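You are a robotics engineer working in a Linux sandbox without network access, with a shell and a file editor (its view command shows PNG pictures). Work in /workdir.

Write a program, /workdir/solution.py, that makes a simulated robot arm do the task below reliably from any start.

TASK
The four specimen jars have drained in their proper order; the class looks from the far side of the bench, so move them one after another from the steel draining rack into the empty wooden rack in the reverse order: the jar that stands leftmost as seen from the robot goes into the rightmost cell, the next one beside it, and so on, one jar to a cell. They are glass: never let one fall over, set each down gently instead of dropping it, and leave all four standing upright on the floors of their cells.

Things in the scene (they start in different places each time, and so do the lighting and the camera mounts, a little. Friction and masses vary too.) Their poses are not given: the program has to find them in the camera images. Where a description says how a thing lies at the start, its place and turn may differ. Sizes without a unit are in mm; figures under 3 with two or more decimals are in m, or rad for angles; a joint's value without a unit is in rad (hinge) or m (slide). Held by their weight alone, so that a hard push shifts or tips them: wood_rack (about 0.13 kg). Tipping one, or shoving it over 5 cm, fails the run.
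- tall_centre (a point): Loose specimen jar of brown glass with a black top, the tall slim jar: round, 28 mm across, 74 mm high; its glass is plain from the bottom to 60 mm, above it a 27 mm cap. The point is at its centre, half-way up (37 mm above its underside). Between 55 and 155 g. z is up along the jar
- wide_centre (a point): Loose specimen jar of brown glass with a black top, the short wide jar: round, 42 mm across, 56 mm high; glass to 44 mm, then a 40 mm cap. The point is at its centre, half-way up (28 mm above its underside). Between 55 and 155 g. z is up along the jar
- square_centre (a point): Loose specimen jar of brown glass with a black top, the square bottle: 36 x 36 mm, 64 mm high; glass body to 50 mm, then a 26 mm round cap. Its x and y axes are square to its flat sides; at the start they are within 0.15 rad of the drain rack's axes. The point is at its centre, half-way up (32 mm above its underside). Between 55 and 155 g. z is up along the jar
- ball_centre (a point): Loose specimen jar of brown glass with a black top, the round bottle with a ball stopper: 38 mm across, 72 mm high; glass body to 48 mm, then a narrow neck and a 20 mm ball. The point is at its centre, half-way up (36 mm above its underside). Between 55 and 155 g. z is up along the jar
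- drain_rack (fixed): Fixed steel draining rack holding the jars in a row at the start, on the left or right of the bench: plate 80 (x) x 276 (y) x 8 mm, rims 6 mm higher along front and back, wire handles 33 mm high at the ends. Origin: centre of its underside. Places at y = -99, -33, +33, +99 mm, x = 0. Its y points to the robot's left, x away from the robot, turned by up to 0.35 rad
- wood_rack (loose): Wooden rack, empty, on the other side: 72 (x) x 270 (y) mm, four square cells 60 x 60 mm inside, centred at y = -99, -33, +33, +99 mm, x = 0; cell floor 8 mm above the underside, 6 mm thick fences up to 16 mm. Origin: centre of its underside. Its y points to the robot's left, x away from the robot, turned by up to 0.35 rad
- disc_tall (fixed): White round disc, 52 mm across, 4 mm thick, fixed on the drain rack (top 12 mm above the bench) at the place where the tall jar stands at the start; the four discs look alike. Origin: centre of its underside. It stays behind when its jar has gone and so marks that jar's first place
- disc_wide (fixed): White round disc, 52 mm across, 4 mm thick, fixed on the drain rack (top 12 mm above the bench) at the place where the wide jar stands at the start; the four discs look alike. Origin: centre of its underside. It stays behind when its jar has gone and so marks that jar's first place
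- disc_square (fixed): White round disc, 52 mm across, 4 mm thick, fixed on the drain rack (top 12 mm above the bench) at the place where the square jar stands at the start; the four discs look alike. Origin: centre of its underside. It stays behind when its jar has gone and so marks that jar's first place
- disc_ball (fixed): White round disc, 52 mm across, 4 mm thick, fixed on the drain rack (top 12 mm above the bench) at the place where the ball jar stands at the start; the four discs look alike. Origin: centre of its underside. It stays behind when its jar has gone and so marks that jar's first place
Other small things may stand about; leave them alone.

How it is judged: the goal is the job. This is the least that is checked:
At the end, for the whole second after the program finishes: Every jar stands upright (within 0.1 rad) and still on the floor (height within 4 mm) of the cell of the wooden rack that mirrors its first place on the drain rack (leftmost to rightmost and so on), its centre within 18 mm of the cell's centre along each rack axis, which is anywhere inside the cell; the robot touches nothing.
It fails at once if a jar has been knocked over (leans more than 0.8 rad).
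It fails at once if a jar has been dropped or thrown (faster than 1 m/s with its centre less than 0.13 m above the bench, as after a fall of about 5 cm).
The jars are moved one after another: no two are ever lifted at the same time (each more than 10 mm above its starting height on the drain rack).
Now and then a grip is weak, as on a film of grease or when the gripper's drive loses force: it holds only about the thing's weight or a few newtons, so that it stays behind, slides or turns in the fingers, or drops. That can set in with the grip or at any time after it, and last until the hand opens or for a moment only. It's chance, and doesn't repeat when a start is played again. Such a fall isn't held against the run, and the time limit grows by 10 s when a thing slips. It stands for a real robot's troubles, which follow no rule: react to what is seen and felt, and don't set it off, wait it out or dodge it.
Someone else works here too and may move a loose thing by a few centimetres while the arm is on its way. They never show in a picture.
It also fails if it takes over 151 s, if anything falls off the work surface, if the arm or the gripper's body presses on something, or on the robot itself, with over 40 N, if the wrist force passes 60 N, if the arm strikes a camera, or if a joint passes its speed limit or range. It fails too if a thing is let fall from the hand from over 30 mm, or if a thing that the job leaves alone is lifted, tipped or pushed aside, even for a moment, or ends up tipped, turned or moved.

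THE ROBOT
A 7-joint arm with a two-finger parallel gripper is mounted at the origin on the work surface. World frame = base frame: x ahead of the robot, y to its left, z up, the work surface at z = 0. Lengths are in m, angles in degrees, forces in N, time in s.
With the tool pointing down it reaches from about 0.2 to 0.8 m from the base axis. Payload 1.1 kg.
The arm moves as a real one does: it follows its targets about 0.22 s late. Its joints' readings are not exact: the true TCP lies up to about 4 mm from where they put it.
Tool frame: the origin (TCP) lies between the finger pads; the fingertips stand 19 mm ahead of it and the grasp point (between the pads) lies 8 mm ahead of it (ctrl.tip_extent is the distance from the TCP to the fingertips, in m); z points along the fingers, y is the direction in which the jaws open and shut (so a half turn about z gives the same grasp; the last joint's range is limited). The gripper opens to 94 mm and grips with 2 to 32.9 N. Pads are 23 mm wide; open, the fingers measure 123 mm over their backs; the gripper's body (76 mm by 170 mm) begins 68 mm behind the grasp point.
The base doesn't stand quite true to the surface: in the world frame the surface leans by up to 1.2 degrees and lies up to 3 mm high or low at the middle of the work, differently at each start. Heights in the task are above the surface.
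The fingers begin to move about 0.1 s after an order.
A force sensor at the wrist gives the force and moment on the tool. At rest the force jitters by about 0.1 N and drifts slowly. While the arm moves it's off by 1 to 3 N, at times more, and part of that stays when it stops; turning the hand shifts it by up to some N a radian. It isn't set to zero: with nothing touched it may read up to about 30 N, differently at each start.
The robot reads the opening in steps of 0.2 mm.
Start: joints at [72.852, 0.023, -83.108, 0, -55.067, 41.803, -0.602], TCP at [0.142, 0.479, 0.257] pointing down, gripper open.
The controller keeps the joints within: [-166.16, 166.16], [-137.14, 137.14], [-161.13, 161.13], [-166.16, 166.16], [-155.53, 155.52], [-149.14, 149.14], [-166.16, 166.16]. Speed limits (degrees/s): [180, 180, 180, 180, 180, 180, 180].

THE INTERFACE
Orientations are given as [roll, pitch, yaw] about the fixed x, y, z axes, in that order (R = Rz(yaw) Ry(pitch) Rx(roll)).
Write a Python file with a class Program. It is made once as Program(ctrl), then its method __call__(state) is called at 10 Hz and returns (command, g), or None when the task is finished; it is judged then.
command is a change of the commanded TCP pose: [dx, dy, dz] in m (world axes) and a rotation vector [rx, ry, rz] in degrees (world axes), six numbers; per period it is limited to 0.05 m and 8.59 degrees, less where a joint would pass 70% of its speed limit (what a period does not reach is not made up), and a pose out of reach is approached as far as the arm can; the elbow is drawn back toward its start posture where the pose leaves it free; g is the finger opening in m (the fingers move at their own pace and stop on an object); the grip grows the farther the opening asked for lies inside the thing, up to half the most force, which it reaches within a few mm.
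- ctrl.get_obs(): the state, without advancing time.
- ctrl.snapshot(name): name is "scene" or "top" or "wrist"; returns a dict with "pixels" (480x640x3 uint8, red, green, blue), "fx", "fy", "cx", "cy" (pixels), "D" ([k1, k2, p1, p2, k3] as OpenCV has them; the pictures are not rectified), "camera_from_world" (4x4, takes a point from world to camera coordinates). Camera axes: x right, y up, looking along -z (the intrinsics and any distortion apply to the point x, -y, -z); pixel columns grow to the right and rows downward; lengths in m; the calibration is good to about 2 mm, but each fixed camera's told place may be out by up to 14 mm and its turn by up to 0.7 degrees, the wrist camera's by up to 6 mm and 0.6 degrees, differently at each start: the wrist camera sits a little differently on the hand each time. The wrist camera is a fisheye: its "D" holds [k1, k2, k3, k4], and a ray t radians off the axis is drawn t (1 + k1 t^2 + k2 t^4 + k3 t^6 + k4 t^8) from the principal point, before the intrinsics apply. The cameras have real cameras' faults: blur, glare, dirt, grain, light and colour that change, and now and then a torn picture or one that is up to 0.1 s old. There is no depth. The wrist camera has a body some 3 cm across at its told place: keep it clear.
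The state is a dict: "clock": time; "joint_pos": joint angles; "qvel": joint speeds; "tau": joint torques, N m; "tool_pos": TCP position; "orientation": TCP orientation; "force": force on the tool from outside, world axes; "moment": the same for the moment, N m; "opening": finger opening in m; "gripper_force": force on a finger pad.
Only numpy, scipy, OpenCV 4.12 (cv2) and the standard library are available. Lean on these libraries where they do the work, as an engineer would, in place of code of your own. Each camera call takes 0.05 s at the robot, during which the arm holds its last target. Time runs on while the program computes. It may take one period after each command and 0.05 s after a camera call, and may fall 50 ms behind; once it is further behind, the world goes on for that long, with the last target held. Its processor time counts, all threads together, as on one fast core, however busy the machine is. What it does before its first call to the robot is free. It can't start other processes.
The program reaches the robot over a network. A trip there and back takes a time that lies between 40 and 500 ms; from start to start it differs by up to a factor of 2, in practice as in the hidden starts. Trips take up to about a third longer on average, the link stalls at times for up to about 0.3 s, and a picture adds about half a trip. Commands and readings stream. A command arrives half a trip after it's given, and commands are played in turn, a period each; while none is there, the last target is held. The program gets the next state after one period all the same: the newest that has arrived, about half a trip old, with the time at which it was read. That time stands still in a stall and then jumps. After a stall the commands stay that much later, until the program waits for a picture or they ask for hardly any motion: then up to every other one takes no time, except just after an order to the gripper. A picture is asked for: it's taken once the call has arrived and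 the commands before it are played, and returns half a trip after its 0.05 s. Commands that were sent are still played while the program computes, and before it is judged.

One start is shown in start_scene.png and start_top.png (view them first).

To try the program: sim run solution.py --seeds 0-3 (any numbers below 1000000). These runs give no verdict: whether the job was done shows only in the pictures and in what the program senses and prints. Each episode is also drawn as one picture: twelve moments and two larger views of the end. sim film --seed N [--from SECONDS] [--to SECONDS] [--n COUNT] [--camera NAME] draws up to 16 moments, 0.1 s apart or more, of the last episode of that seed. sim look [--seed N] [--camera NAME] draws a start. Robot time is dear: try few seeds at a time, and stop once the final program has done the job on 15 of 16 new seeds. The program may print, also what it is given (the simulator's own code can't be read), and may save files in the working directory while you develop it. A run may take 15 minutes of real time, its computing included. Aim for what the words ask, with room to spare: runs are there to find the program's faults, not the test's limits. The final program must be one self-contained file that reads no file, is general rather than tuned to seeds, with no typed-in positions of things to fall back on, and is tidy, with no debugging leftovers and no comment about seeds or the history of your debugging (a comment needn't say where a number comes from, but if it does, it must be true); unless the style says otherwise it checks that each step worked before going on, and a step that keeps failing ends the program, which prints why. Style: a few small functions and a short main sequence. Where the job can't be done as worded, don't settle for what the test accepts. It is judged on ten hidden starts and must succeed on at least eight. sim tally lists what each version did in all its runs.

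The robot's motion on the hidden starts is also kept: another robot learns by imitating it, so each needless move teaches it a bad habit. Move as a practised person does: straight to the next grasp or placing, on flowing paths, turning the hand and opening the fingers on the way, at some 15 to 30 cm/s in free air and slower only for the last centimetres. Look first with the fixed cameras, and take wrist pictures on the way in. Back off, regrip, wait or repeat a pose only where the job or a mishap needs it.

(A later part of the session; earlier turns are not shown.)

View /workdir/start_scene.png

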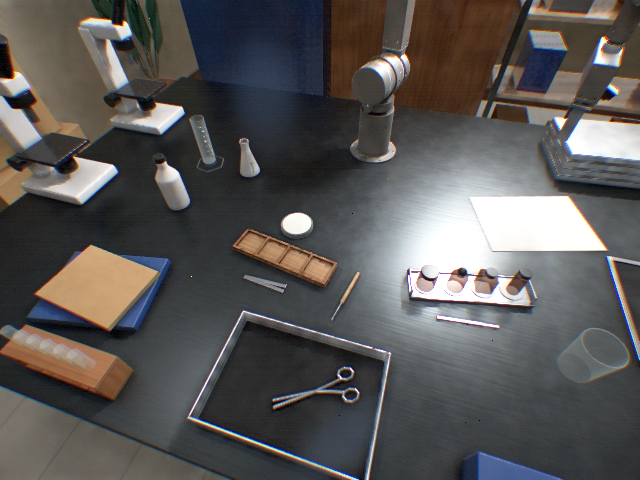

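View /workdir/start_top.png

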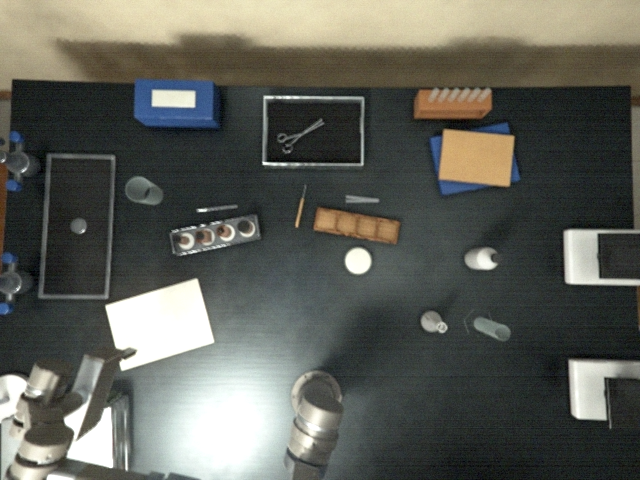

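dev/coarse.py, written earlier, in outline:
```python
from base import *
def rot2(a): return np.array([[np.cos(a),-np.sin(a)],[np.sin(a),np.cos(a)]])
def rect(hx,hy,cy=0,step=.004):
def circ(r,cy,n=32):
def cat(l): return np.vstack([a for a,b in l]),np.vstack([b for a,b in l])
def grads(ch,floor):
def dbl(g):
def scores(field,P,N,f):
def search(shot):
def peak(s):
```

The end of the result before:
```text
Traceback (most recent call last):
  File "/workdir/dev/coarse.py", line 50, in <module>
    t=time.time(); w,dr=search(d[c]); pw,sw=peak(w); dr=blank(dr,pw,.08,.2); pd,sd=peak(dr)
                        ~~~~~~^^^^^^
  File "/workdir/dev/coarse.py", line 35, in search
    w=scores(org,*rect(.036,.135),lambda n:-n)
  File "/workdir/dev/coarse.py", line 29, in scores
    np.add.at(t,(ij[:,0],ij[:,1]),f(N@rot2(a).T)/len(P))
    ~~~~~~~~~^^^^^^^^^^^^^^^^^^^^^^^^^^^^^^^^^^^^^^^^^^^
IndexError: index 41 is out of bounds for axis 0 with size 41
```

```bash
cd /workdir; sed -i 's/(41,81,2)/(51,81,2)/; s/\[20,40\]/[25,40]/' dev/coarse.py; python3 dev/coarse.py
```

```text
s000 top [ 0.497 -0.307 -0.3  ] 0.86/0.40 [ 0.521  0.205 -0.3  ] 0.65/0.59/0.59 2.12
s000 sce [ 0.493 -0.287 -0.3  ] 0.94/0.55 [ 0.517  0.229 -0.3  ] 1.09/0.56/0.77 0.78
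s001 top [ 0.569  0.089 -0.24 ] 0.91/0.48 [ 0.553 -0.319  0.06 ] 1.22/0.63/0.94 1.31
s001 sce [ 0.573  0.097 -0.24 ] 0.80/0.58 [ 0.561 -0.307  0.06 ] 1.48/0.64/1.08 0.79
s002 top [ 0.453 -0.231  0.18 ] 0.94/0.47 [ 0.425  0.245 -0.3  ] 0.70/0.59/0.63 0.78
s002 sce [ 0.429 -0.243  0.18 ] 0.77/0.40 [ 0.409  0.277 -0.36 ] 0.79/0.58/0.70 0.78
s003 top [ 0.517  0.245 -0.06 ] 0.95/0.56 [ 0.497 -0.183  0.3  ] 1.00/0.67/0.80 1.02
s003 sce [ 0.533  0.225 -0.06 ] 0.90/0.48 [ 0.521 -0.203  0.3  ] 1.14/0.58/0.84 0.78
s004 top [ 0.473  0.269 -0.3  ] 0.84/0.42 [ 0.529 -0.179 -0.18 ] 1.18/0.70/0.87 1.03
s004 sce [ 0.465  0.269 -0.3  ] 0.74/0.36 [ 0.537 -0.187 -0.12 ] 1.12/0.50/0.84 0.77
s005 top [ 0.589 -0.247 -0.12 ] 0.80/0.37 [ 0.501  0.193 -0.06 ] 0.93/0.58/0.69 0.79
s005 sce [ 0.597 -0.243 -0.12 ] 0.87/0.45 [ 0.513  0.185 -0.06 ] 0.68/0.64/0.64 0.78
s006 top [ 0.573 -0.199 -0.24 ] 0.95/0.52 [ 0.497  0.201 -0.3  ] 1.17/0.72/0.83 0.78
s006 sce [ 0.573 -0.203 -0.24 ] 0.87/0.50 [ 0.489  0.185 -0.24 ] 0.74/0.67/0.67 0.78
s007 top [0.557 0.145 0.24 ] 0.96/0.70 [ 0.433 -0.167 -0.18 ] 1.14/0.80/0.93 0.78
s007 sce [0.549 0.153 0.24 ] 0.93/0.59 [ 0.421 -0.155 -0.18 ] 1.41/0.61/1.05 0.79
s008 top [ 0.525 -0.295 -0.12 ] 0.93/0.59 [0.441 0.137 0.18 ] 1.12/0.68/0.92 0.78
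s008 sce [ 0.537 -0.287 -0.12 ] 0.77/0.47 [0.457 0.141 0.18 ] 1.09/0.68/0.86 0.80
s009 top [ 0.429  0.273 -0.3  ] 0.58/0.45 [ 0.557 -0.247 -0.24 ] 0.77/0.63/0.63 0.79
s009 sce [ 0.569 -0.255 -0.24 ] 0.92/0.61 [ 0.437  0.249 -0.36 ] 0.72/0.62/0.66 0.78
s010 top [0.573 0.257 0.3  ] 0.62/0.41 [ 0.565 -0.131  0.18 ] 0.68/0.52/0.61 0.78
s010 sce [0.553 0.257 0.3  ] 0.90/0.50 [ 0.557 -0.155  0.18 ] 1.20/0.62/0.87 0.80
s011 top [ 0.517 -0.219  0.24 ] 0.93/0.47 [ 0.613  0.229 -0.24 ] 1.15/0.62/0.76 0.80
s011 sce [ 0.517 -0.211  0.24 ] 0.91/0.50 [ 0.697  0.241 -0.24 ] 0.80/0.62/0.66 0.79
s012 top [ 0.397  0.165 -0.3  ] 0.92/0.44 [ 0.449 -0.087 -0.24 ] 0.78/0.58/0.68 0.79
s012 sce [ 0.409  0.161 -0.3  ] 0.91/0.55 [ 0.457 -0.119 -0.24 ] 1.05/0.62/0.73 0.79
s013 top [ 0.641  0.265 -0.36 ] 0.84/0.41 [ 0.505 -0.287 -0.18 ] 0.70/0.52/0.63 0.79
s013 sce [ 0.621  0.257 -0.36 ] 0.90/0.51 [ 0.489 -0.287 -0.18 ] 1.16/0.60/0.87 0.79
s014 top [0.529 0.305 0.18 ] 0.87/0.49 [ 0.525 -0.103  0.3  ] 0.74/0.60/0.68 0.80
s014 sce [0.533 0.305 0.18 ] 0.70/0.38 [ 0.537 -0.127  0.24 ] 1.16/0.50/0.81 0.83
s015 top [ 0.553 -0.203 -0.12 ] 0.93/0.48 [ 0.565  0.197 -0.3  ] 0.91/0.64/0.80 0.78
s015 sce [ 0.557 -0.203 -0.12 ] 0.94/0.60 [ 0.569  0.209 -0.3  ] 1.10/0.65/0.83 0.81
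```

```bash
cd /workdir; cat > dev/fly.py <<'E'
import sys;sys.path.insert(0,'/workdir/dev')
from coarse import *
import pickle,os
class Program:
    def __init__(s,ctrl): s.c=ctrl; s.g=s.run(); s.log=[]; s.shots=[]
    def __call__(s,st):
        s.st=st; r=next(s.g,None); s.log.append((st,r)); return r
    def snap(s,n,tag):
        x=s.c.snapshot(n); x['st']=s.c.get_obs(); x['tag']=tag; x['name']=n; s.shots.append(x); return x
    def move(s,p,yaw,T=None):
        p=np.array(p); R=Rot.from_euler('xyz',[180,0,yaw],degrees=True)
        d=p-s.p; w=(R*s.R.inv()).as_rotvec(degrees=True)
        n=int(max(np.linalg.norm(d)/.018,np.linalg.norm(w)/4.5,4))
        u=np.diff((1-np.cos(np.linspace(0,np.pi,n+1)))/2)
        for k in u: yield np.r_[d*k,w*k],s.open
        s.p,s.R=p,R
        for k in range(5): yield np.zeros(6),s.open
    def run(s):
        s.open=.094
        s.p=np.array(s.st['tool_pos']); s.R=Rot.from_euler('xyz',s.st['orientation'],degrees=True)
        s.snap('wrist','start')
        a=search(s.snap('top','start')); b=search(s.snap('scene','start'))
        dil=lambda v:np.array([cv2.dilate(x,np.ones((13,13))) for x in v])
        pw,_=peak(b[0]+dil(a[0])); pd,_=peak(blank(b[1]+dil(a[1]),pw,.08,.2))
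        print(pw,pd)
        for nm,p in (('d',pd),('w',pw)):
            ya=np.degrees(p[2])
            for y,z,yaw in [(-.05,.2,-90),(.05,.14,-90),(-.099,.13,-90),(-.03,.17,-135),(.03,.17,-225),(.099,.13,-270)] if nm=='d' else [(.05,.17,-270),(-.05,.14,-270),(0,.17,-180),(-.05,.17,-90),(.06,.14,-90)]:
                yield from s.move([*(p[:2]+rot2(p[2])@[0,y]),z],yaw+ya)
                s.snap('wrist',nm); s.snap('scene',nm)
                print(nm,np.round(s.st['joint_pos']),np.round(1000*(s.st['tool_pos']-s.p),1),np.round(s.st['orientation'],1),np.round(s.st['force'],1))
        s.snap('top','end')
        pickle.dump(dict(shots=s.shots,log=s.log,pw=pw,pd=pd),open('data/f_%d_%d.pkl'%(pw[0]*1000,pw[1]*1000),'wb'))
E
sim run dev/fly.py --seeds 20-23; ls data pics
```

```text
seed 20: ran (29.14 s, 3.31 s of it while the program computed)
  peaks (forces smoothed over 0.04 s; joint_speed as a share of its limit): {'wrist_N': 1.23, 'joint_speed': 0.42}
  printed:
    [0.577 0.201 0.3  ] [ 0.497 -0.127  0.   ]
    d [ -20.    5.  -85.    0.  -51.   39. -110.] [0.  0.5 1. ] [-1.8e+02  1.0e-01 -9.0e+01] [ 4.1 -1.4  1. ]
    d [ -10.    4.  -94.    0.  -50.   32. -100.] [ 0.5 -0.3  1.3] [-180.     0.2  -90. ] [ 4.2 -1.6  1.3]
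    d [ -25.   11.  -88.    0.  -48.   34. -115.] [0.2 1.8 1. ] [-1.799e+02  1.000e-01 -9.000e+01] [ 4.  -1.6  1.2]
    d [-18.   5. -88.   0. -51.  36. -63.] [ 1.2 -2.   0.6] [-179.9    0.2 -135. ] [ 7.2 -1.   1. ]
    d [-12.   3. -91.  -0. -52.  35.  33.] [-0.1  0.2  0.8] [-1.800e+02  1.000e-01  1.351e+02] [10.4 -6.6  1.1]
    d [ -4.   3. -95.  -0. -50.  31.  86.] [-0.   0.3  2.9] [1.799e+02 1.000e-01 9.010e+01] [ 8.2 -9.2  1.3]
    w [ 23.  20. -72.  -0. -46.  42.  96.] [ 0.  -0.4  0.8] [-180.     0.2  107.2] [ 9.6 -8.4  0.9]
    w [ 14.  21. -75.  -0. -45.  39.  87.] [0.3 1.6 1.8] [179.9   0.2 107.2] [ 9.6 -8.2  0.9]
    w [ 19.  20. -73.  -0. -46.  41.   2.] [ 0.4 -0.4 -0.5] [ 1.80e+02  1.00e-01 -1.63e+02] [ 9.3 -2.3  0.9]
    w [ 14.  19. -73.   0. -46.  42. -93.] [-0.   1.5  2.7] [-1.798e+02  1.000e-01 -7.280e+01] [ 3.1 -2.2  1. ]
    w [ 24.  21. -74.   0. -45.  40. -83.] [ 0.6 -0.4  1.6] [-1.80e+02  1.00e-01 -7.28e+01] [ 3.  -2.6  0.9]
seed 21: ran (30.24 s, 3.52 s of it while the program computed)
  peaks (forces smoothed over 0.04 s; joint_speed as a share of its limit): {'wrist_N': 1.18, 'joint_speed': 0.42}
  printed:
    [ 0.585 -0.299 -0.3  ] [ 0.597  0.165 -0.3  ]
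    d [ 11.  16. -73.   0. -48.  43. -62.] [-0.1  0.6  1. ] [-1.800e+02  1.000e-01 -1.072e+02] [-3.   2.9 -0.4]
    d [ 19.  26. -68.   0. -43.  43. -54.] [ 0.1 -0.7  1.9] [-1.800e+02  1.000e-01 -1.072e+02] [-3.1  2.7 -0.3]
    d [  7.  15. -83.   0. -46.  36. -66.] [0.9 1.5 0.7] [-1.800e+02  1.000e-01 -1.072e+02] [-3.1  2.6 -0.5]
    d [ 12.  18. -74.   0. -47.  41. -15.] [-1.  -2.1  1. ] [ 1.799e+02  1.000e-01 -1.522e+02] [-3.   1.8 -0.2]
    d [ 17.  24. -68.  -0. -45.  44.  79.] [0.1 0.5 0.8] [-1.800e+02  1.000e-01  1.179e+02] [-4.1  1.  -0.4]
    d [ 22.  32. -62.  -0. -41.  45. 129.] [ 0.2 -0.   1.1] [1.8e+02 1.0e-01 7.3e+01] [-4.8  1.3 -0.3]
    w [-23.  26. -65.  -0. -44.  45.  84.] [0.1 0.7 0.8] [-1.80e+02  1.00e-01  7.28e+01] [-4.7  1.5 -0.4]
    w [-32.  30. -64.  -0. -42.  44.  76.] [0.4 1.2 1.4] [-1.80e+02  1.00e-01  7.28e+01] [-4.9  1.6 -0.3]
    w [-28.  27. -64.  -0. -43.  46. -10.] [ 0.2 -1.2  0.1] [-180.     0.2  162.6] [-3.5  1.6 -0.3]
    w [ -32.   29.  -62.    0.  -43.   47. -105.] [0.5 1.9 1.6] [-1.800e+02  1.000e-01 -1.072e+02] [-3.   2.9 -0.1]
    w [-22.  27. -68.   0. -43.  43. -95.] [ 0.8 -0.9  1.2] [-1.799e+02  1.000e-01 -1.072e+02] [-3.3  2.4 -0.5]
seed 22: ran (30.22 s, 3.29 s of it while the program computed)
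  peaks (forces smoothed over 0.04 s; joint_speed as a share of its limit): {'wrist_N': 1.26, 'joint_speed': 0.46}
  printed:
    [0.585 0.301 0.24 ] [ 0.557 -0.119  0.12 ]
    d [ -17.   15.  -75.    0.  -48.   42. -114.] [0.  0.5 1. ] [-1.80e+02  1.00e-01 -8.31e+01] [-1.8 -5.4 -8.9]
    d [  -8.   12.  -85.    0.  -48.   35. -105.] [ 0.6 -0.5  1.4] [-180.     0.2  -83.2] [-2.  -5.5 -8.5]
    d [ -21.   21.  -76.    0.  -45.   38. -118.] [0.2 1.8 1.1] [-1.799e+02  1.000e-01 -8.310e+01] [-1.6 -5.4 -9. ]
    d [-16.  15. -78.   0. -48.  39. -67.] [ 1.3 -2.5  0.4] [-1.799e+02  1.000e-01 -1.282e+02] [-2.6 -4.7 -8.9]
    d [-10.  11. -82.  -0. -49.  38.  28.] [-0.1  0.3  0.8] [-1.80e+02  1.00e-01  1.42e+02] [-1.3 -3.1 -8.6]
    d [ -3.  11. -87.  -0. -48.  34.  80.] [-0.6 -0.   0.9] [-1.799e+02  1.000e-01  9.710e+01] [-0.3 -3.2 -8.8]
    w [ 31.  30. -61.  -0. -43.  47. 107.] [ 0.2 -0.2  1.1] [1.800e+02 1.000e-01 1.037e+02] [-0.4 -3.2 -8.8]
    w [ 23.  27. -68.  -0. -43.  43.  99.] [0.4 1.8 1.1] [1.800e+02 1.000e-01 1.038e+02] [-0.5 -3.1 -8.7]
    w [ 27.  27. -64.  -0. -43.  46.  13.] [ 0.3 -0.8  0.9] [-1.800e+02  1.000e-01 -1.664e+02] [-2.3 -3.8 -8.7]
    w [ 23.  26. -65.   0. -44.  45. -81.] [0.  1.8 0.6] [ 1.80e+02  1.00e-01 -7.62e+01] [-1.5 -5.6 -8.9]
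    w [ 32.  31. -63.   0. -42.  45. -72.] [ 0.1 -0.3  1.2] [180.    0.2 -76.3] [-1.8 -5.7 -8.5]
seed 23: ran (28.9 s, 3.27 s of it while the program computed)
  peaks (forces smoothed over 0.04 s; joint_speed as a share of its limit): {'wrist_N': 1.15, 'joint_speed': 0.42}
  printed:
    [ 0.581 -0.231 -0.18 ] [ 0.597  0.221 -0.3  ]
    d [ 16.  18. -71.   0. -47.  44. -57.] [-0.1  0.6  1. ] [-1.800e+02  1.000e-01 -1.072e+02] [-6.4  3.9 -0.9]
    d [ 23.  30. -64.   0. -42.  44. -50.] [ 0.4 -0.8  1.9] [-180.     0.2 -107.2] [-6.4  4.  -0.6]
    d [ 12.  16. -81.   0. -46.  36. -61.] [0.7 1.7 0.6] [-1.800e+02  1.000e-01 -1.071e+02] [-6.2  4.1 -0.6]
    d [ 17.  21. -72.   0. -46.  42. -10.] [-0.6 -1.8  1. ] [ 1.799e+02  1.000e-01 -1.522e+02] [-6.5  0.3 -0.7]
    d [ 22.  27. -64.  -0. -44.  46.  84.] [0.1 0.5 0.8] [-1.800e+02  1.000e-01  1.179e+02] [-12.8  -1.   -0.6]
    d [ 26.  36. -57.  -0. -40.  47. 133.] [ 0.2 -0.   1.1] [1.80e+02 1.00e-01 7.29e+01] [-15.    1.4  -0.6]
    w [-17.  21. -72.  -0. -46.  42.  83.] [0.  0.7 0.8] [-1.80e+02  1.00e-01  7.97e+01] [-14.7   1.1  -0.7]
    w [-26.  25. -70.  -0. -44.  41.  74.] [0.3 1.2 1.4] [-1.80e+02  1.00e-01  7.97e+01] [-14.6   1.2  -0.5]
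    w [-22.  22. -70.  -0. -45.  43. -12.] [ 0.4 -0.9  0.4] [-180.     0.2  169.5] [-8.5 -1.6 -0.8]
    w [ -26.   24.  -68.    0.  -45.   44. -106.] [0.2 1.9 1.5] [-1.800e+02  1.000e-01 -1.003e+02] [-6.5  4.7 -1.1]
    w [-17.  21. -74.   0. -45.  40. -96.] [ 0.9 -0.8  1.1] [-1.799e+02  1.000e-01 -1.003e+02] [-6.7  4.2 -0.8]
seed 20 drawn, picture: /workdir/pics/film_20_20.png
seed 21 drawn, picture: /workdir/pics/film_20_21.png
seed 22 drawn, picture: /workdir/pics/film_20_22.png
seed 23 drawn, picture: /workdir/pics/film_20_23.png
4 run
data:
f_577_201.pkl
f_581_-230.pkl
f_585_-299.pkl
f_585_301.pkl
s000_939.pkl
s001_941.pkl
s002_934.pkl
s003_938.pkl
s004_1581.pkl
s005_1576.pkl
s006_1577.pkl
s007_1578.pkl
s008_1987.pkl
s009_2197.pkl
s010_2191.pkl
s011_2194.pkl
s012_2353.pkl
s013_2678.pkl
s014_2718.pkl
s015_2861.pkl

pics:
film_20_20.png
film_20_21.png
film_20_22.png
film_20_23.png
m_scene0.png
m_scene1.png
m_top0.png
m_top1.png
m_wrist0.png
m_wrist1.png
pv.png
w.png
```

```bash
cd /workdir; cat > dev/mf.py <<'E'
import pickle,sys,cv2,numpy as np
d=pickle.load(open(sys.argv[1],'rb'))
a=[s['pixels'][:,:,::-1] for s in d['shots'] if s['name']==sys.argv[2]][:12]
a+=[a[0]*0]*(12-len(a))
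cv2.imwrite(sys.argv[3],np.vstack([np.hstack(a[i:i+3]) for i in (0,3,6,9)]))
E
python3 dev/mf.py data/f_577_201.pkl wrist pics/a.png;python3 dev/mf.py data/f_577_201.pkl scene pics/b.png;python3 dev/mf.py data/f_585_-299.pkl wrist pics/c.png
```

View /workdir/pics/a.png

View /workdir/pics/b.png

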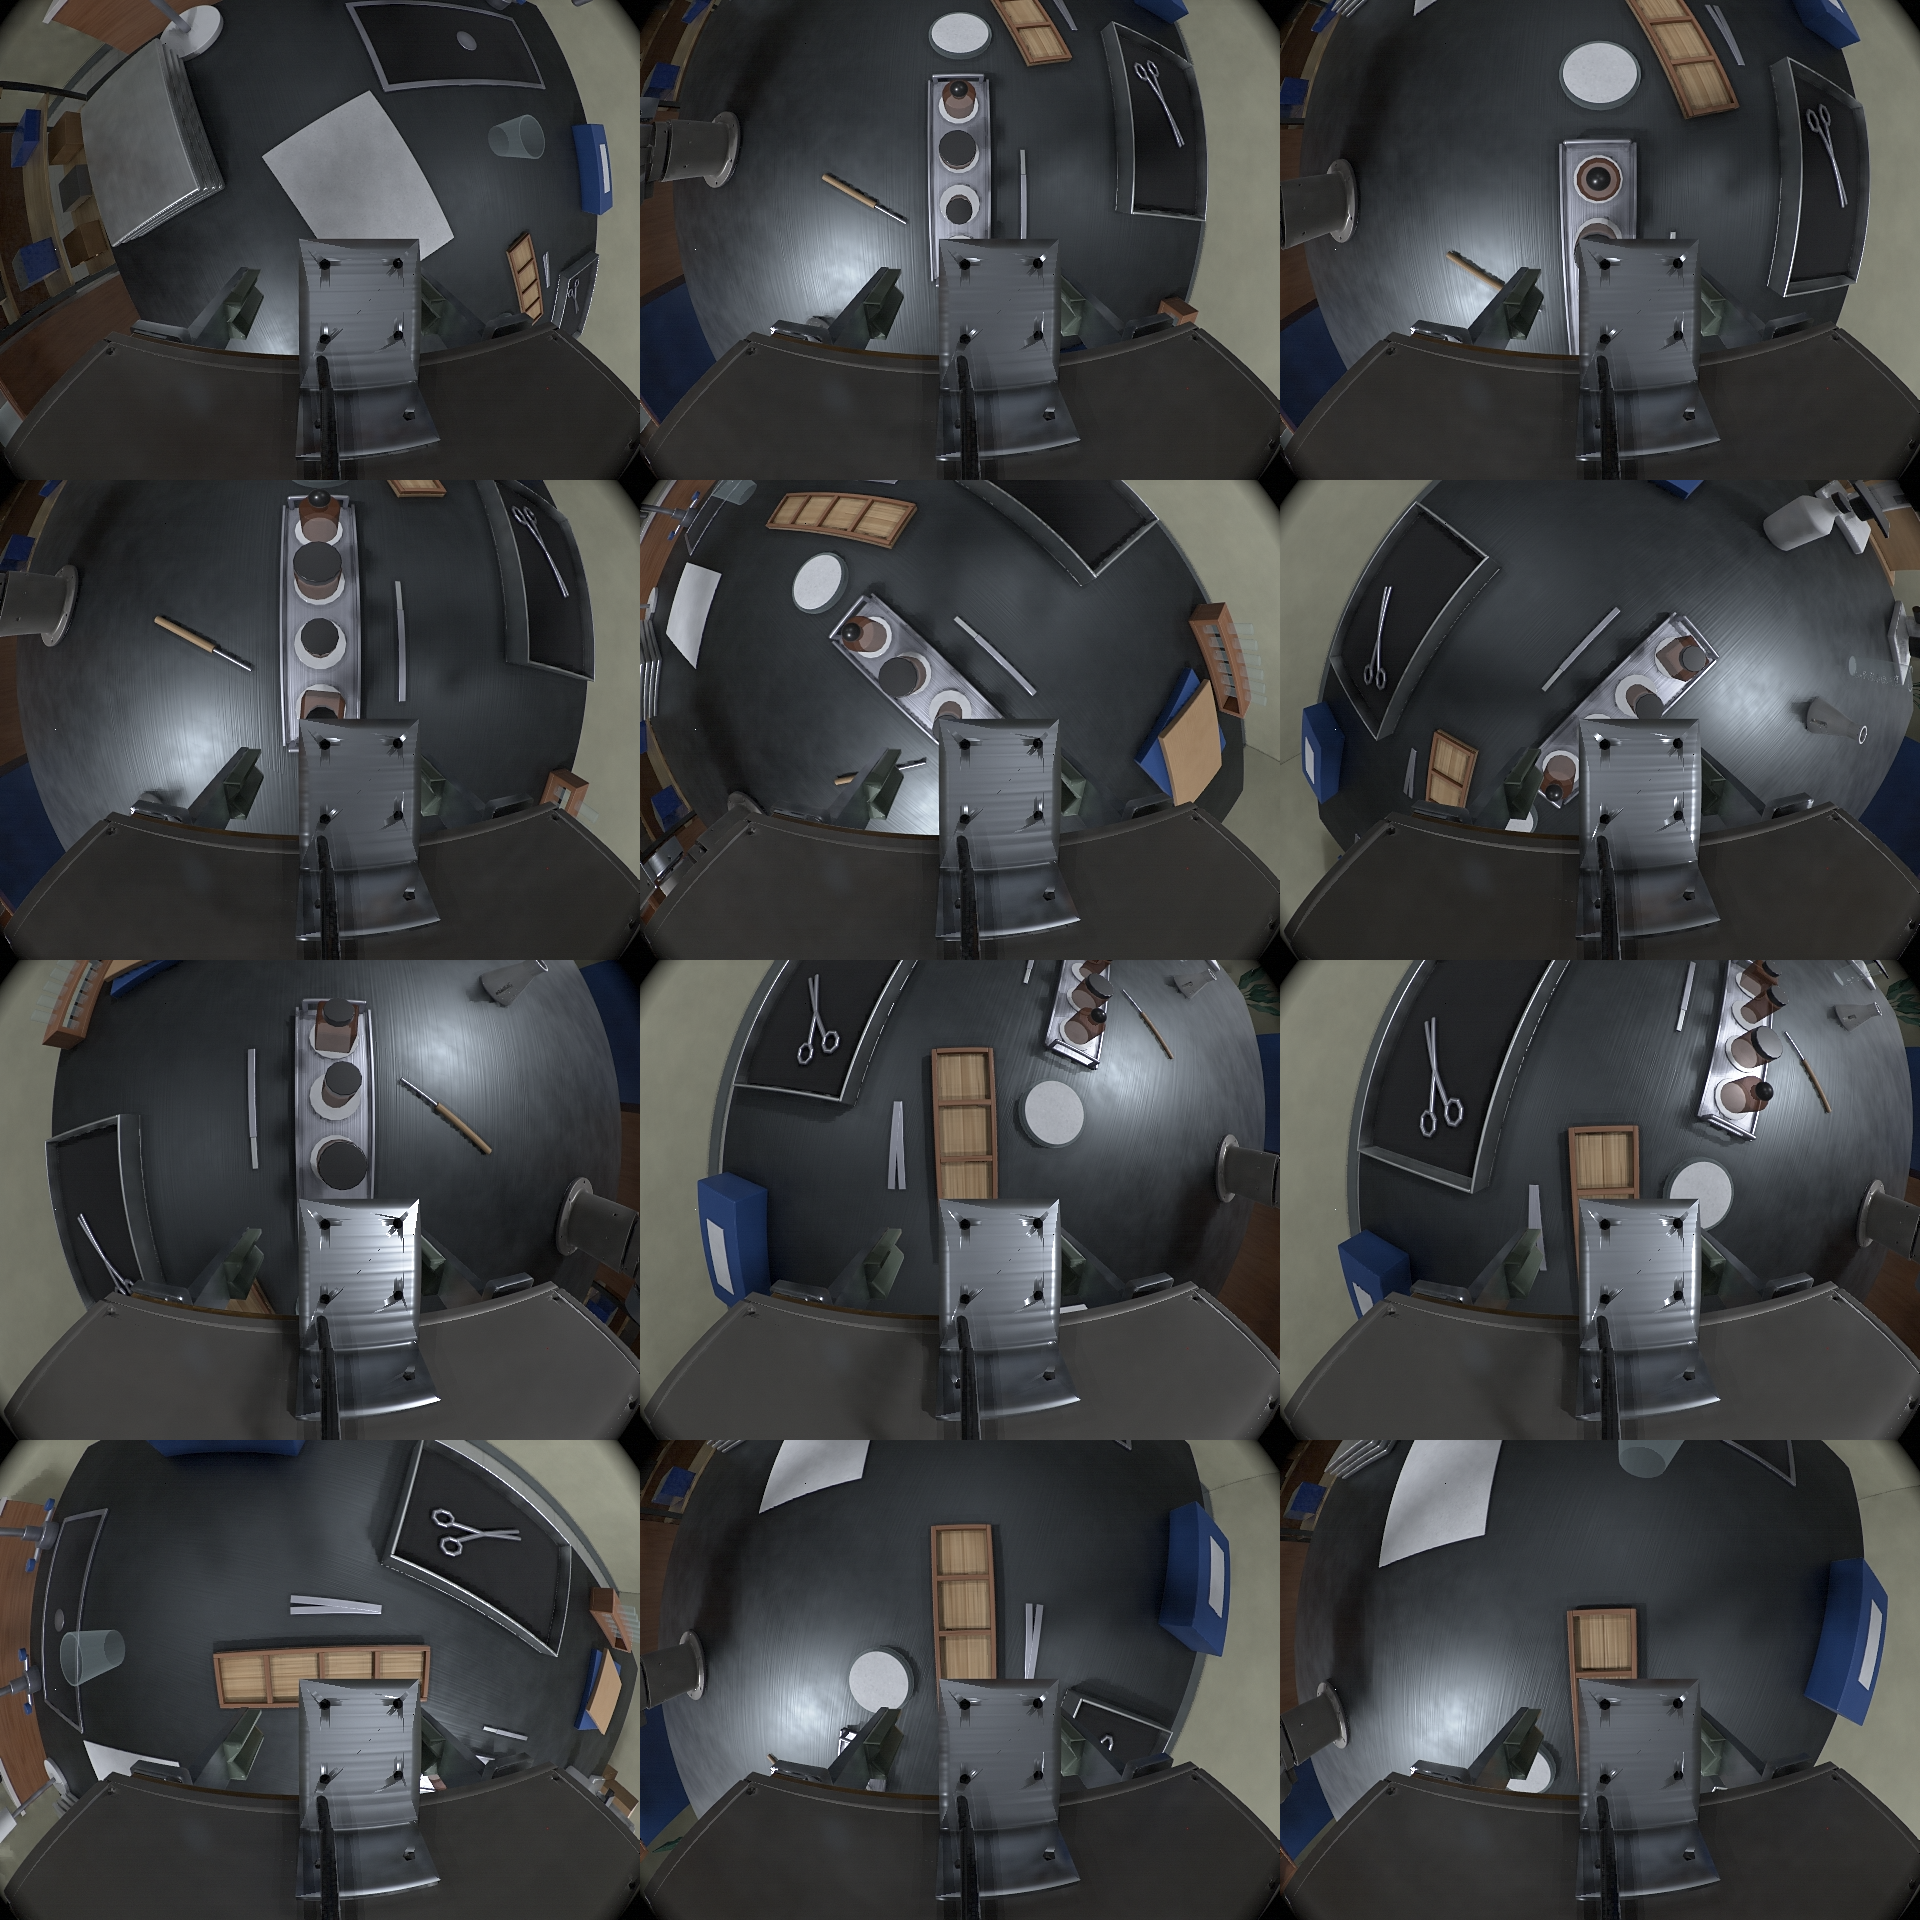

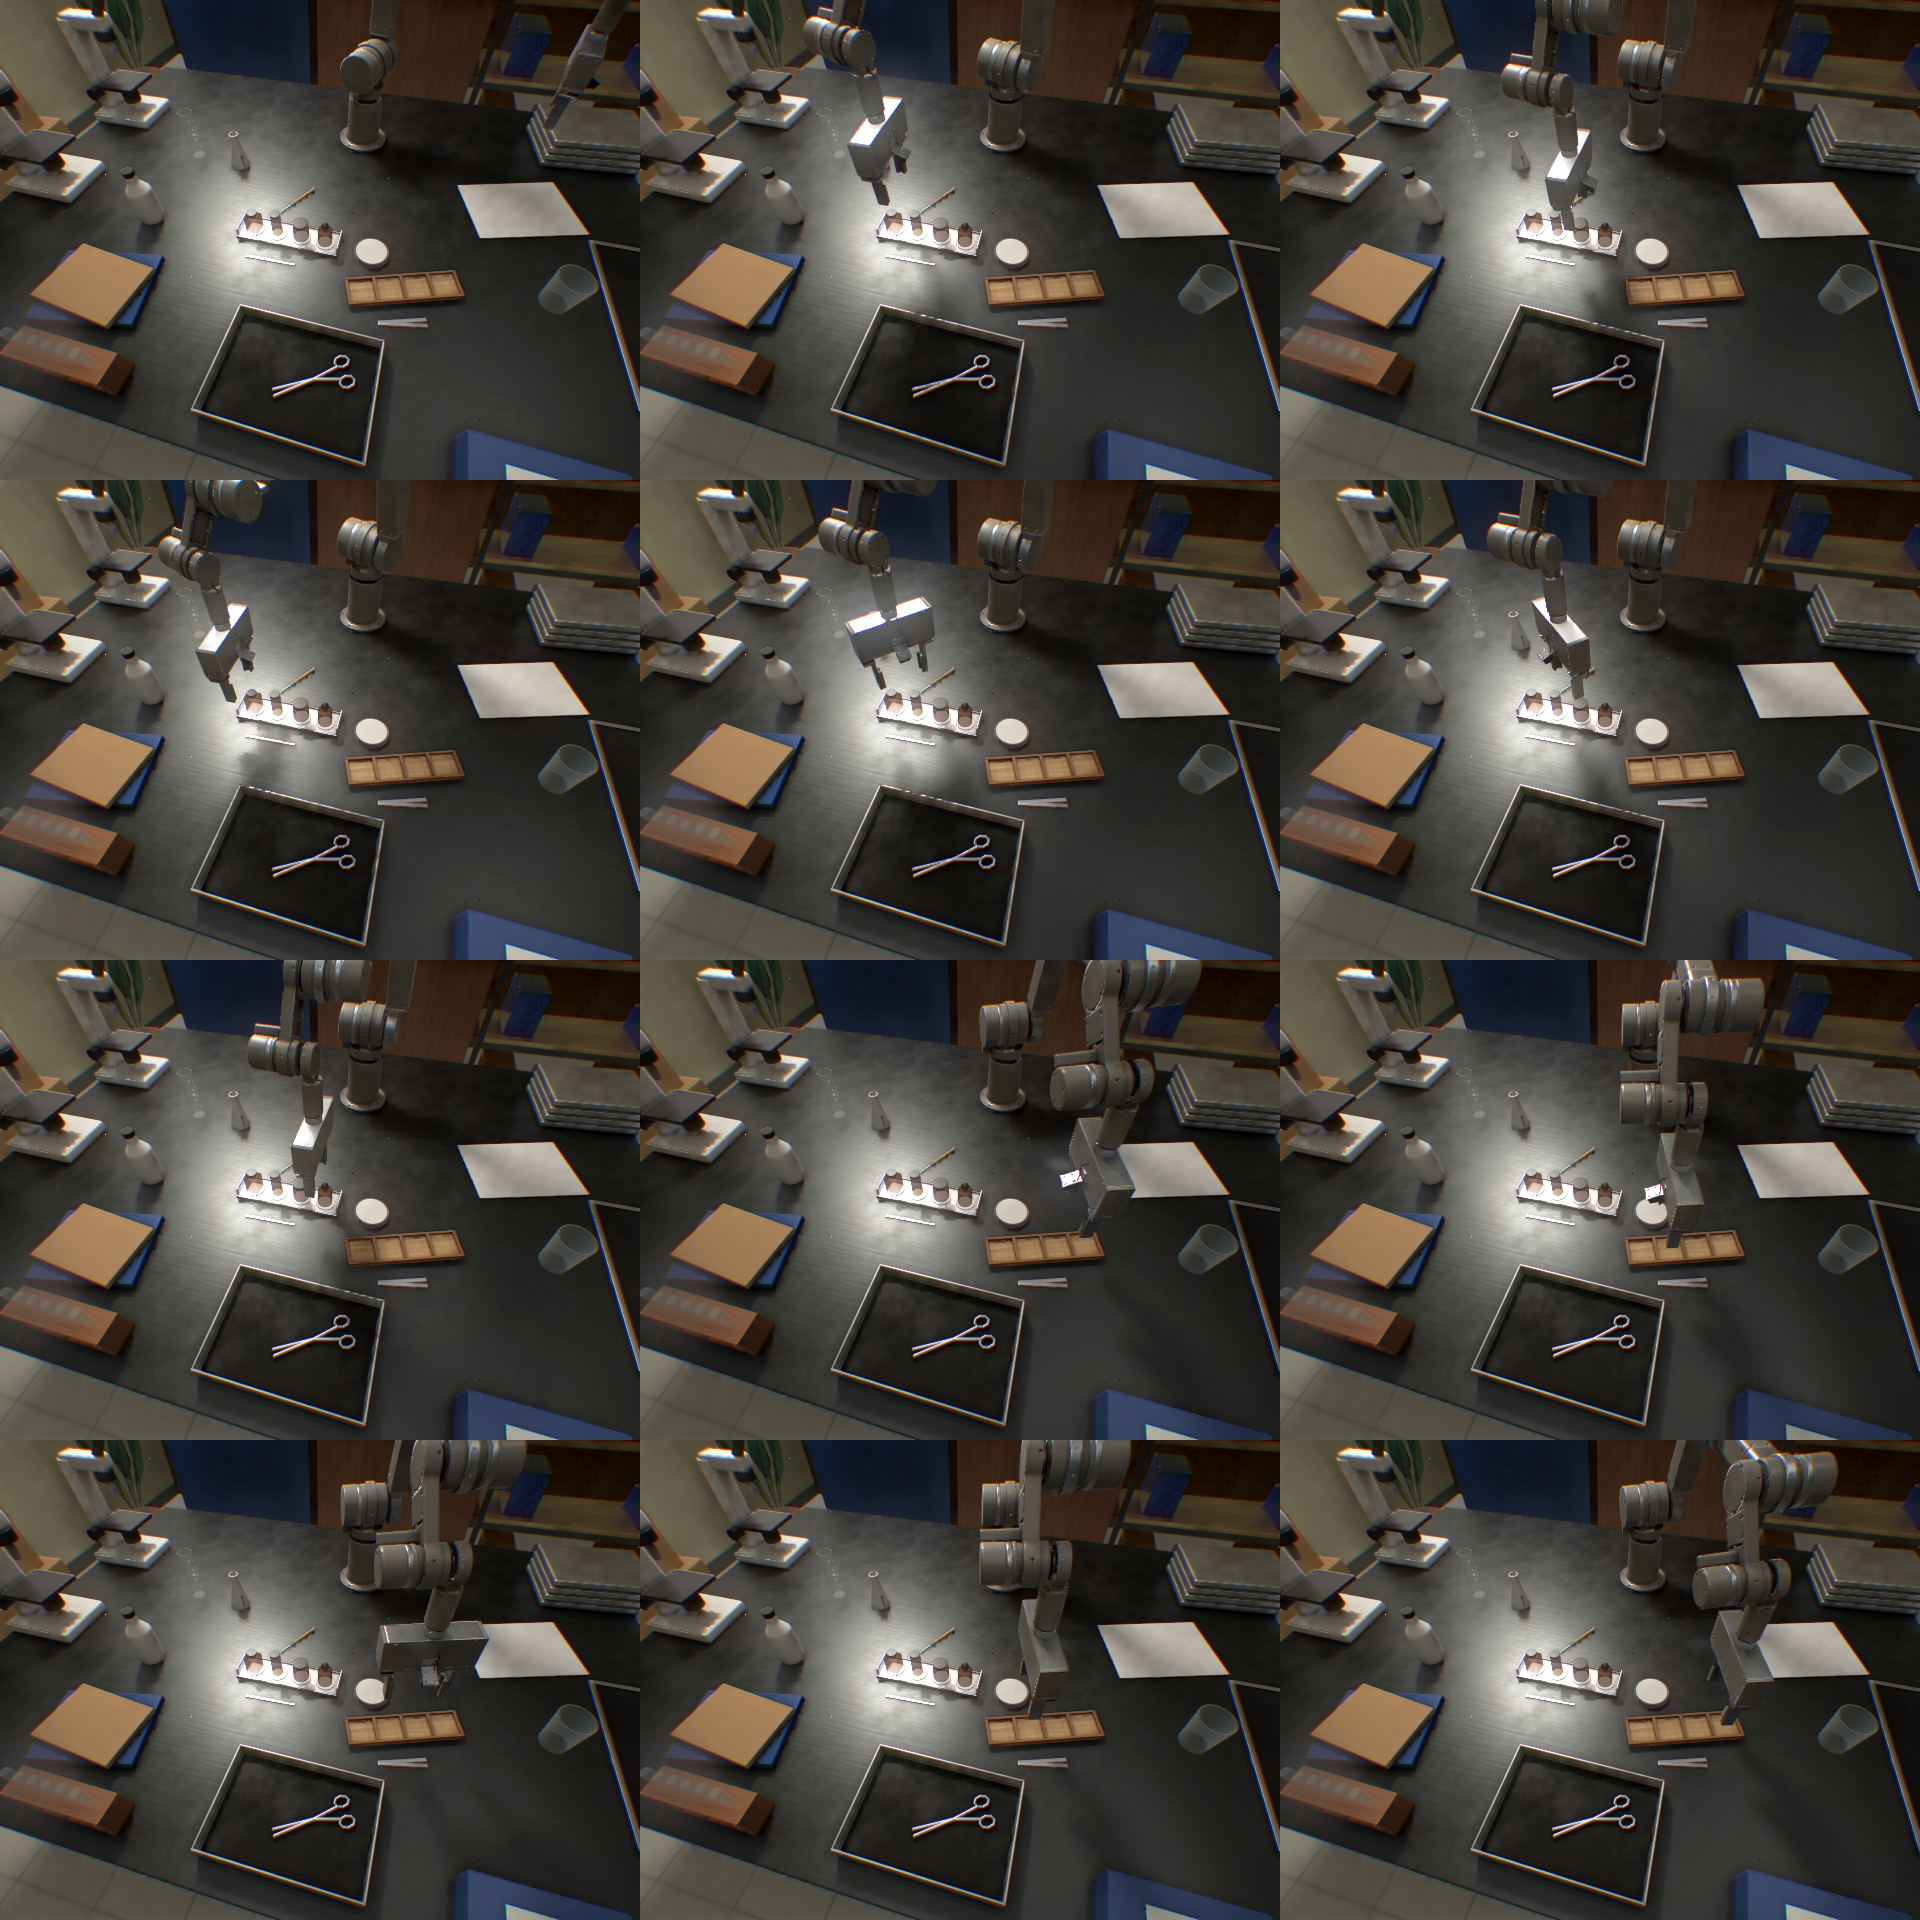

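```bash
cd /workdir; cat > dev/t.py <<'E'
import pickle,numpy as np,glob,cv2
np.set_printoptions(precision=1,suppress=True,linewidth=200)
d=pickle.load(open('data/f_577_201.pkl','rb'))
p=np.array(d['log'][0][0]['tool_pos'])
for st,r in d['log'][:75]:
    if r is not None: p=p+r[0][:3]
    print('%.2f'%st['clock'],p*1000,np.array(st['tool_pos'])*1000,np.array(st['force']))
ims=[]
for f in sorted(glob.glob('data/f_*')):
    d=pickle.load(open(f,'rb')); w=[s for s in d['shots'] if s['name']=='wrist']
    ims.append(cv2.resize(np.hstack([w[i]['pixels'][0:280,250:400] for i in (1,3,6,10)]),None,fx=1.6,fy=1.6,interpolation=cv2.INTER_CUBIC))
cv2.imwrite('pics/a.png',np.vstack([np.hstack(ims[:2]),np.hstack(ims[2:])])[:,:,::-1])
E
python3 dev/t.py
```

View /workdir/pics/a.png

```text
0.00 [142.8 477.9 256.6] [142.2 478.9 256.7] [ 5.2 -1.1  1. ]
3.52 [144.3 475.1 256.3] [142.2 478.9 256.7] [ 5.1 -1.2  1. ]
3.62 [146.9 470.3 255.9] [142.2 478.9 256.7] [ 5.2 -1.1  1. ]
3.73 [150.5 463.6 255.3] [142.2 478.9 257.1] [ 5.5 -1.   0.9]
3.83 [155.1 455.1 254.6] [142.7 478.3 258.5] [ 5.  -0.9  1.7]
3.92 [160.7 444.8 253.7] [144.9 473.9 258. ] [ 5.8 -0.9  1.5]
4.03 [167.2 432.8 252.7] [148.4 467.5 257. ] [ 5.5 -0.6  0.8]
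4.12 [174.5 419.2 251.5] [152.9 459.5 256.1] [ 5.2 -1.1  0.6]
4.22 [182.8 404.  250.2] [158.3 450.  255.3] [ 5.6 -0.9  0.6]
4.33 [191.8 387.2 248.8] [164.4 438.8 254.3] [ 4.8 -1.   0.2]
4.42 [201.6 369.1 247.2] [171.5 426.  253.2] [ 5.3 -0.6  0.6]
4.53 [212.1 349.8 245.5] [179.3 411.8 252. ] [6.1 1.1 1.8]
4.62 [223.2 329.2 243.7] [187.9 396.  250.7] [6.2 0.2 0.4]
4.72 [234.9 307.6 241.9] [197.2 378.9 249.3] [ 5.9 -1.1  1.2]
4.83 [247.1 285.1 239.9] [207.3 360.4 247.7] [ 4.7 -0.9  1.2]
4.92 [259.7 261.8 237.9] [218.1 340.7 246.1] [ 5.  -0.8  1.3]
5.03 [272.6 237.9 235.8] [229.5 319.9 244.3] [ 4.9 -0.8  1.1]
5.12 [285.8 213.4 233.7] [241.4 298.1 242.4] [ 5.4 -0.6  0.9]
5.22 [299.3 188.6 231.6] [253.7 275.5 240.4] [ 4.6 -1.   2.3]
5.33 [312.8 163.5 229.4] [266.5 252.2 238.4] [ 5.2 -2.5  1.7]
5.42 [326.4 138.4 227.2] [279.6 228.3 236.3] [ 3.4 -0.9  0.6]
5.53 [340.  113.3 225.1] [292.9 203.9 234.1] [ 3.7 -0.9  1.4]
5.62 [353.4  88.5 222.9] [306.3 179.3 231.9] [ 4.1 -1.2  2.1]
5.72 [366.6  64.  220.8] [319.2 154.1 230.1] [ 3.7 -0.8  1.2]
5.83 [379.6  40.1 218.8] [331.  128.7 229.3] [ 5.1 -0.5  1.1]
5.92 [392.2  16.8 216.7] [342.8 103.7 225.5] [ 5.1 -2.6  0.7]
6.03 [404.4  -5.7 214.8] [354.4  79.1 221.3] [ 3.3 -2.1  0.5]
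6.12 [416.  -27.3 212.9] [367.5  55.3 219.3] [ 4.2 -0.3  0.9]
6.22 [427.2 -47.9 211.2] [380.7  32.  217.4] [ 4.5 -0.7  2. ]
6.33 [437.6 -67.2 209.5] [393.2   9.3 215.6] [ 3.9 -1.3  1.8]
6.42 [447.4 -85.3 207.9] [404.9 -12.7 213.8] [ 4.1 -1.2  1.2]
6.53 [ 456.5 -102.1  206.5] [416.1 -33.7 212.1] [ 4.8 -1.2  0.5]
6.62 [ 464.7 -117.3  205.2] [426.8 -53.7 210.5] [ 4.3 -0.4  1.1]
6.72 [ 472.1 -130.9  204. ] [436.8 -72.5 208.9] [ 3.3 -0.8  1. ]
6.83 [ 478.6 -142.9  202.9] [446.1 -90.  207.5] [ 3.8 -1.1  0.7]
6.92 [ 484.1 -153.2  202.1] [ 454.6 -106.1  206.2] [ 3.3 -1.8  1.4]
7.03 [ 488.7 -161.7  201.3] [ 462.4 -120.7  205. ] [ 4.1 -1.6  2.5]
7.12 [ 492.3 -168.4  200.7] [ 470.  -133.9  204.2] [ 4.5 -1.8  0.5]
7.22 [ 494.9 -173.2  200.3] [ 477.9 -145.7  203.6] [ 5.4 -1.1  1.1]
7.33 [ 496.5 -176.   200.1] [ 484.1 -155.6  202.7] [ 4.  -1.6  0.3]
7.42 [ 497. -177.  200.] [ 488.8 -163.4  201.9] [ 4.6 -1.5  1.2]
7.53 [ 497. -177.  200.] [ 492.3 -169.4  201.3] [ 4.4 -1.8  1. ]
7.62 [ 497. -177.  200.] [ 494.7 -173.2  201. ] [ 4.6 -1.8  0.8]
7.72 [ 497. -177.  200.] [ 496.  -175.   200.9] [ 4.  -1.4  0.9]
7.83 [ 497. -177.  200.] [ 496.6 -176.   200.9] [ 4.  -1.2  1.2]
7.92 [ 497. -177.  200.] [ 496.9 -176.3  201. ] [ 3.9 -1.3  0.9]
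8.03 [ 497.  -170.3  196. ] [ 497.  -176.5  201. ] [ 4.1 -1.4  1. ]
8.35 [ 497. -152.  185.] [ 497.1 -176.6  200.9] [ 4.  -1.5  1.1]
8.45 [ 497. -127.  170.] [ 497.1 -176.6  200.9] [ 4.  -1.5  1.1]
8.55 [ 497. -102.  155.] [ 498.5 -174.8  198.9] [ 3.6 -2.9  1.5]
8.65 [497.  -83.7 144. ] [ 498.2 -161.5  188.3] [ 3.7 -1.4  0.3]
8.75 [497. -77. 140.] [ 497.8 -140.8  175.6] [ 3.6 -2.7  1. ]
8.85 [497. -77. 140.] [ 497.9 -118.8  162.7] [ 2.5 -1.   1.5]
8.95 [497. -77. 140.] [497.5 -99.7 151.5] [ 3.2 -0.8  1. ]
9.05 [497. -77. 140.] [497.2 -87.3 144.7] [ 4.4 -0.7  0.3]
9.15 [497. -77. 140.] [497.3 -81.  142.2] [ 3.8 -1.5  0.8]
9.25 [497. -77. 140.] [497.5 -78.4 141.6] [ 4.1 -1.5  0.8]
9.35 [497.  -82.7 139.6] [497.5 -77.3 141.3] [ 4.2 -1.6  1.3]
9.68 [497.  -98.8 138.5] [497.3 -76.4 140.9] [ 4.1 -1.7  1.2]
9.78 [ 497.  -123.   136.9] [497.3 -76.4 140.9] [ 3.9 -1.6  1. ]
9.88 [ 497.  -151.5  135. ] [497.5 -78.3 141. ] [ 4.2 -1.   0.9]
9.98 [ 497.  -180.   133.1] [496.7 -89.5 140.2] [ 3.7 -0.5  1.1]
10.08 [ 497.  -204.2  131.5] [ 496.8 -109.1  138.3] [ 3.9 -1.2  0.3]
10.18 [ 497.  -220.3  130.4] [ 497.3 -133.2  136.7] [ 4.1 -1.3  0.4]
10.28 [ 497. -226.  130.] [ 497.7 -159.1  134.9] [ 4.4 -1.7  1.4]
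10.38 [ 497. -226.  130.] [ 497.7 -183.4  133.2] [ 4.4 -3.5  2.3]
10.48 [ 497. -226.  130.] [ 497.4 -202.2  131.8] [ 3.7 -2.4  1.9]
10.58 [ 497. -226.  130.] [ 497.1 -214.3  131.2] [ 4.4 -2.5  1.8]
10.68 [ 497. -226.  130.] [ 497.1 -220.4  131. ] [ 4.1 -1.4  0.8]
10.78 [ 497. -226.  130.] [ 497.2 -223.1  131. ] [ 4.2 -1.4  1. ]
10.88 [ 497.  -224.3  131. ] [ 497.2 -224.2  131. ] [ 4.  -1.6  1.2]
11.21 [ 497.  -219.4  133.8] [ 497.3 -225.1  130.9] [ 3.9 -1.5  1.2]
11.31 [ 497.  -211.8  138.2] [ 497.3 -225.1  130.8] [ 3.9 -1.7  1.2]
11.41 [ 497.  -202.2  143.8] [ 497.2 -225.1  130.9] [ 4.3 -2.   1.2]
11.51 [ 497.  -191.5  150. ] [ 497.1 -224.7  131.1] [ 4.5 -1.7  0.6]
```

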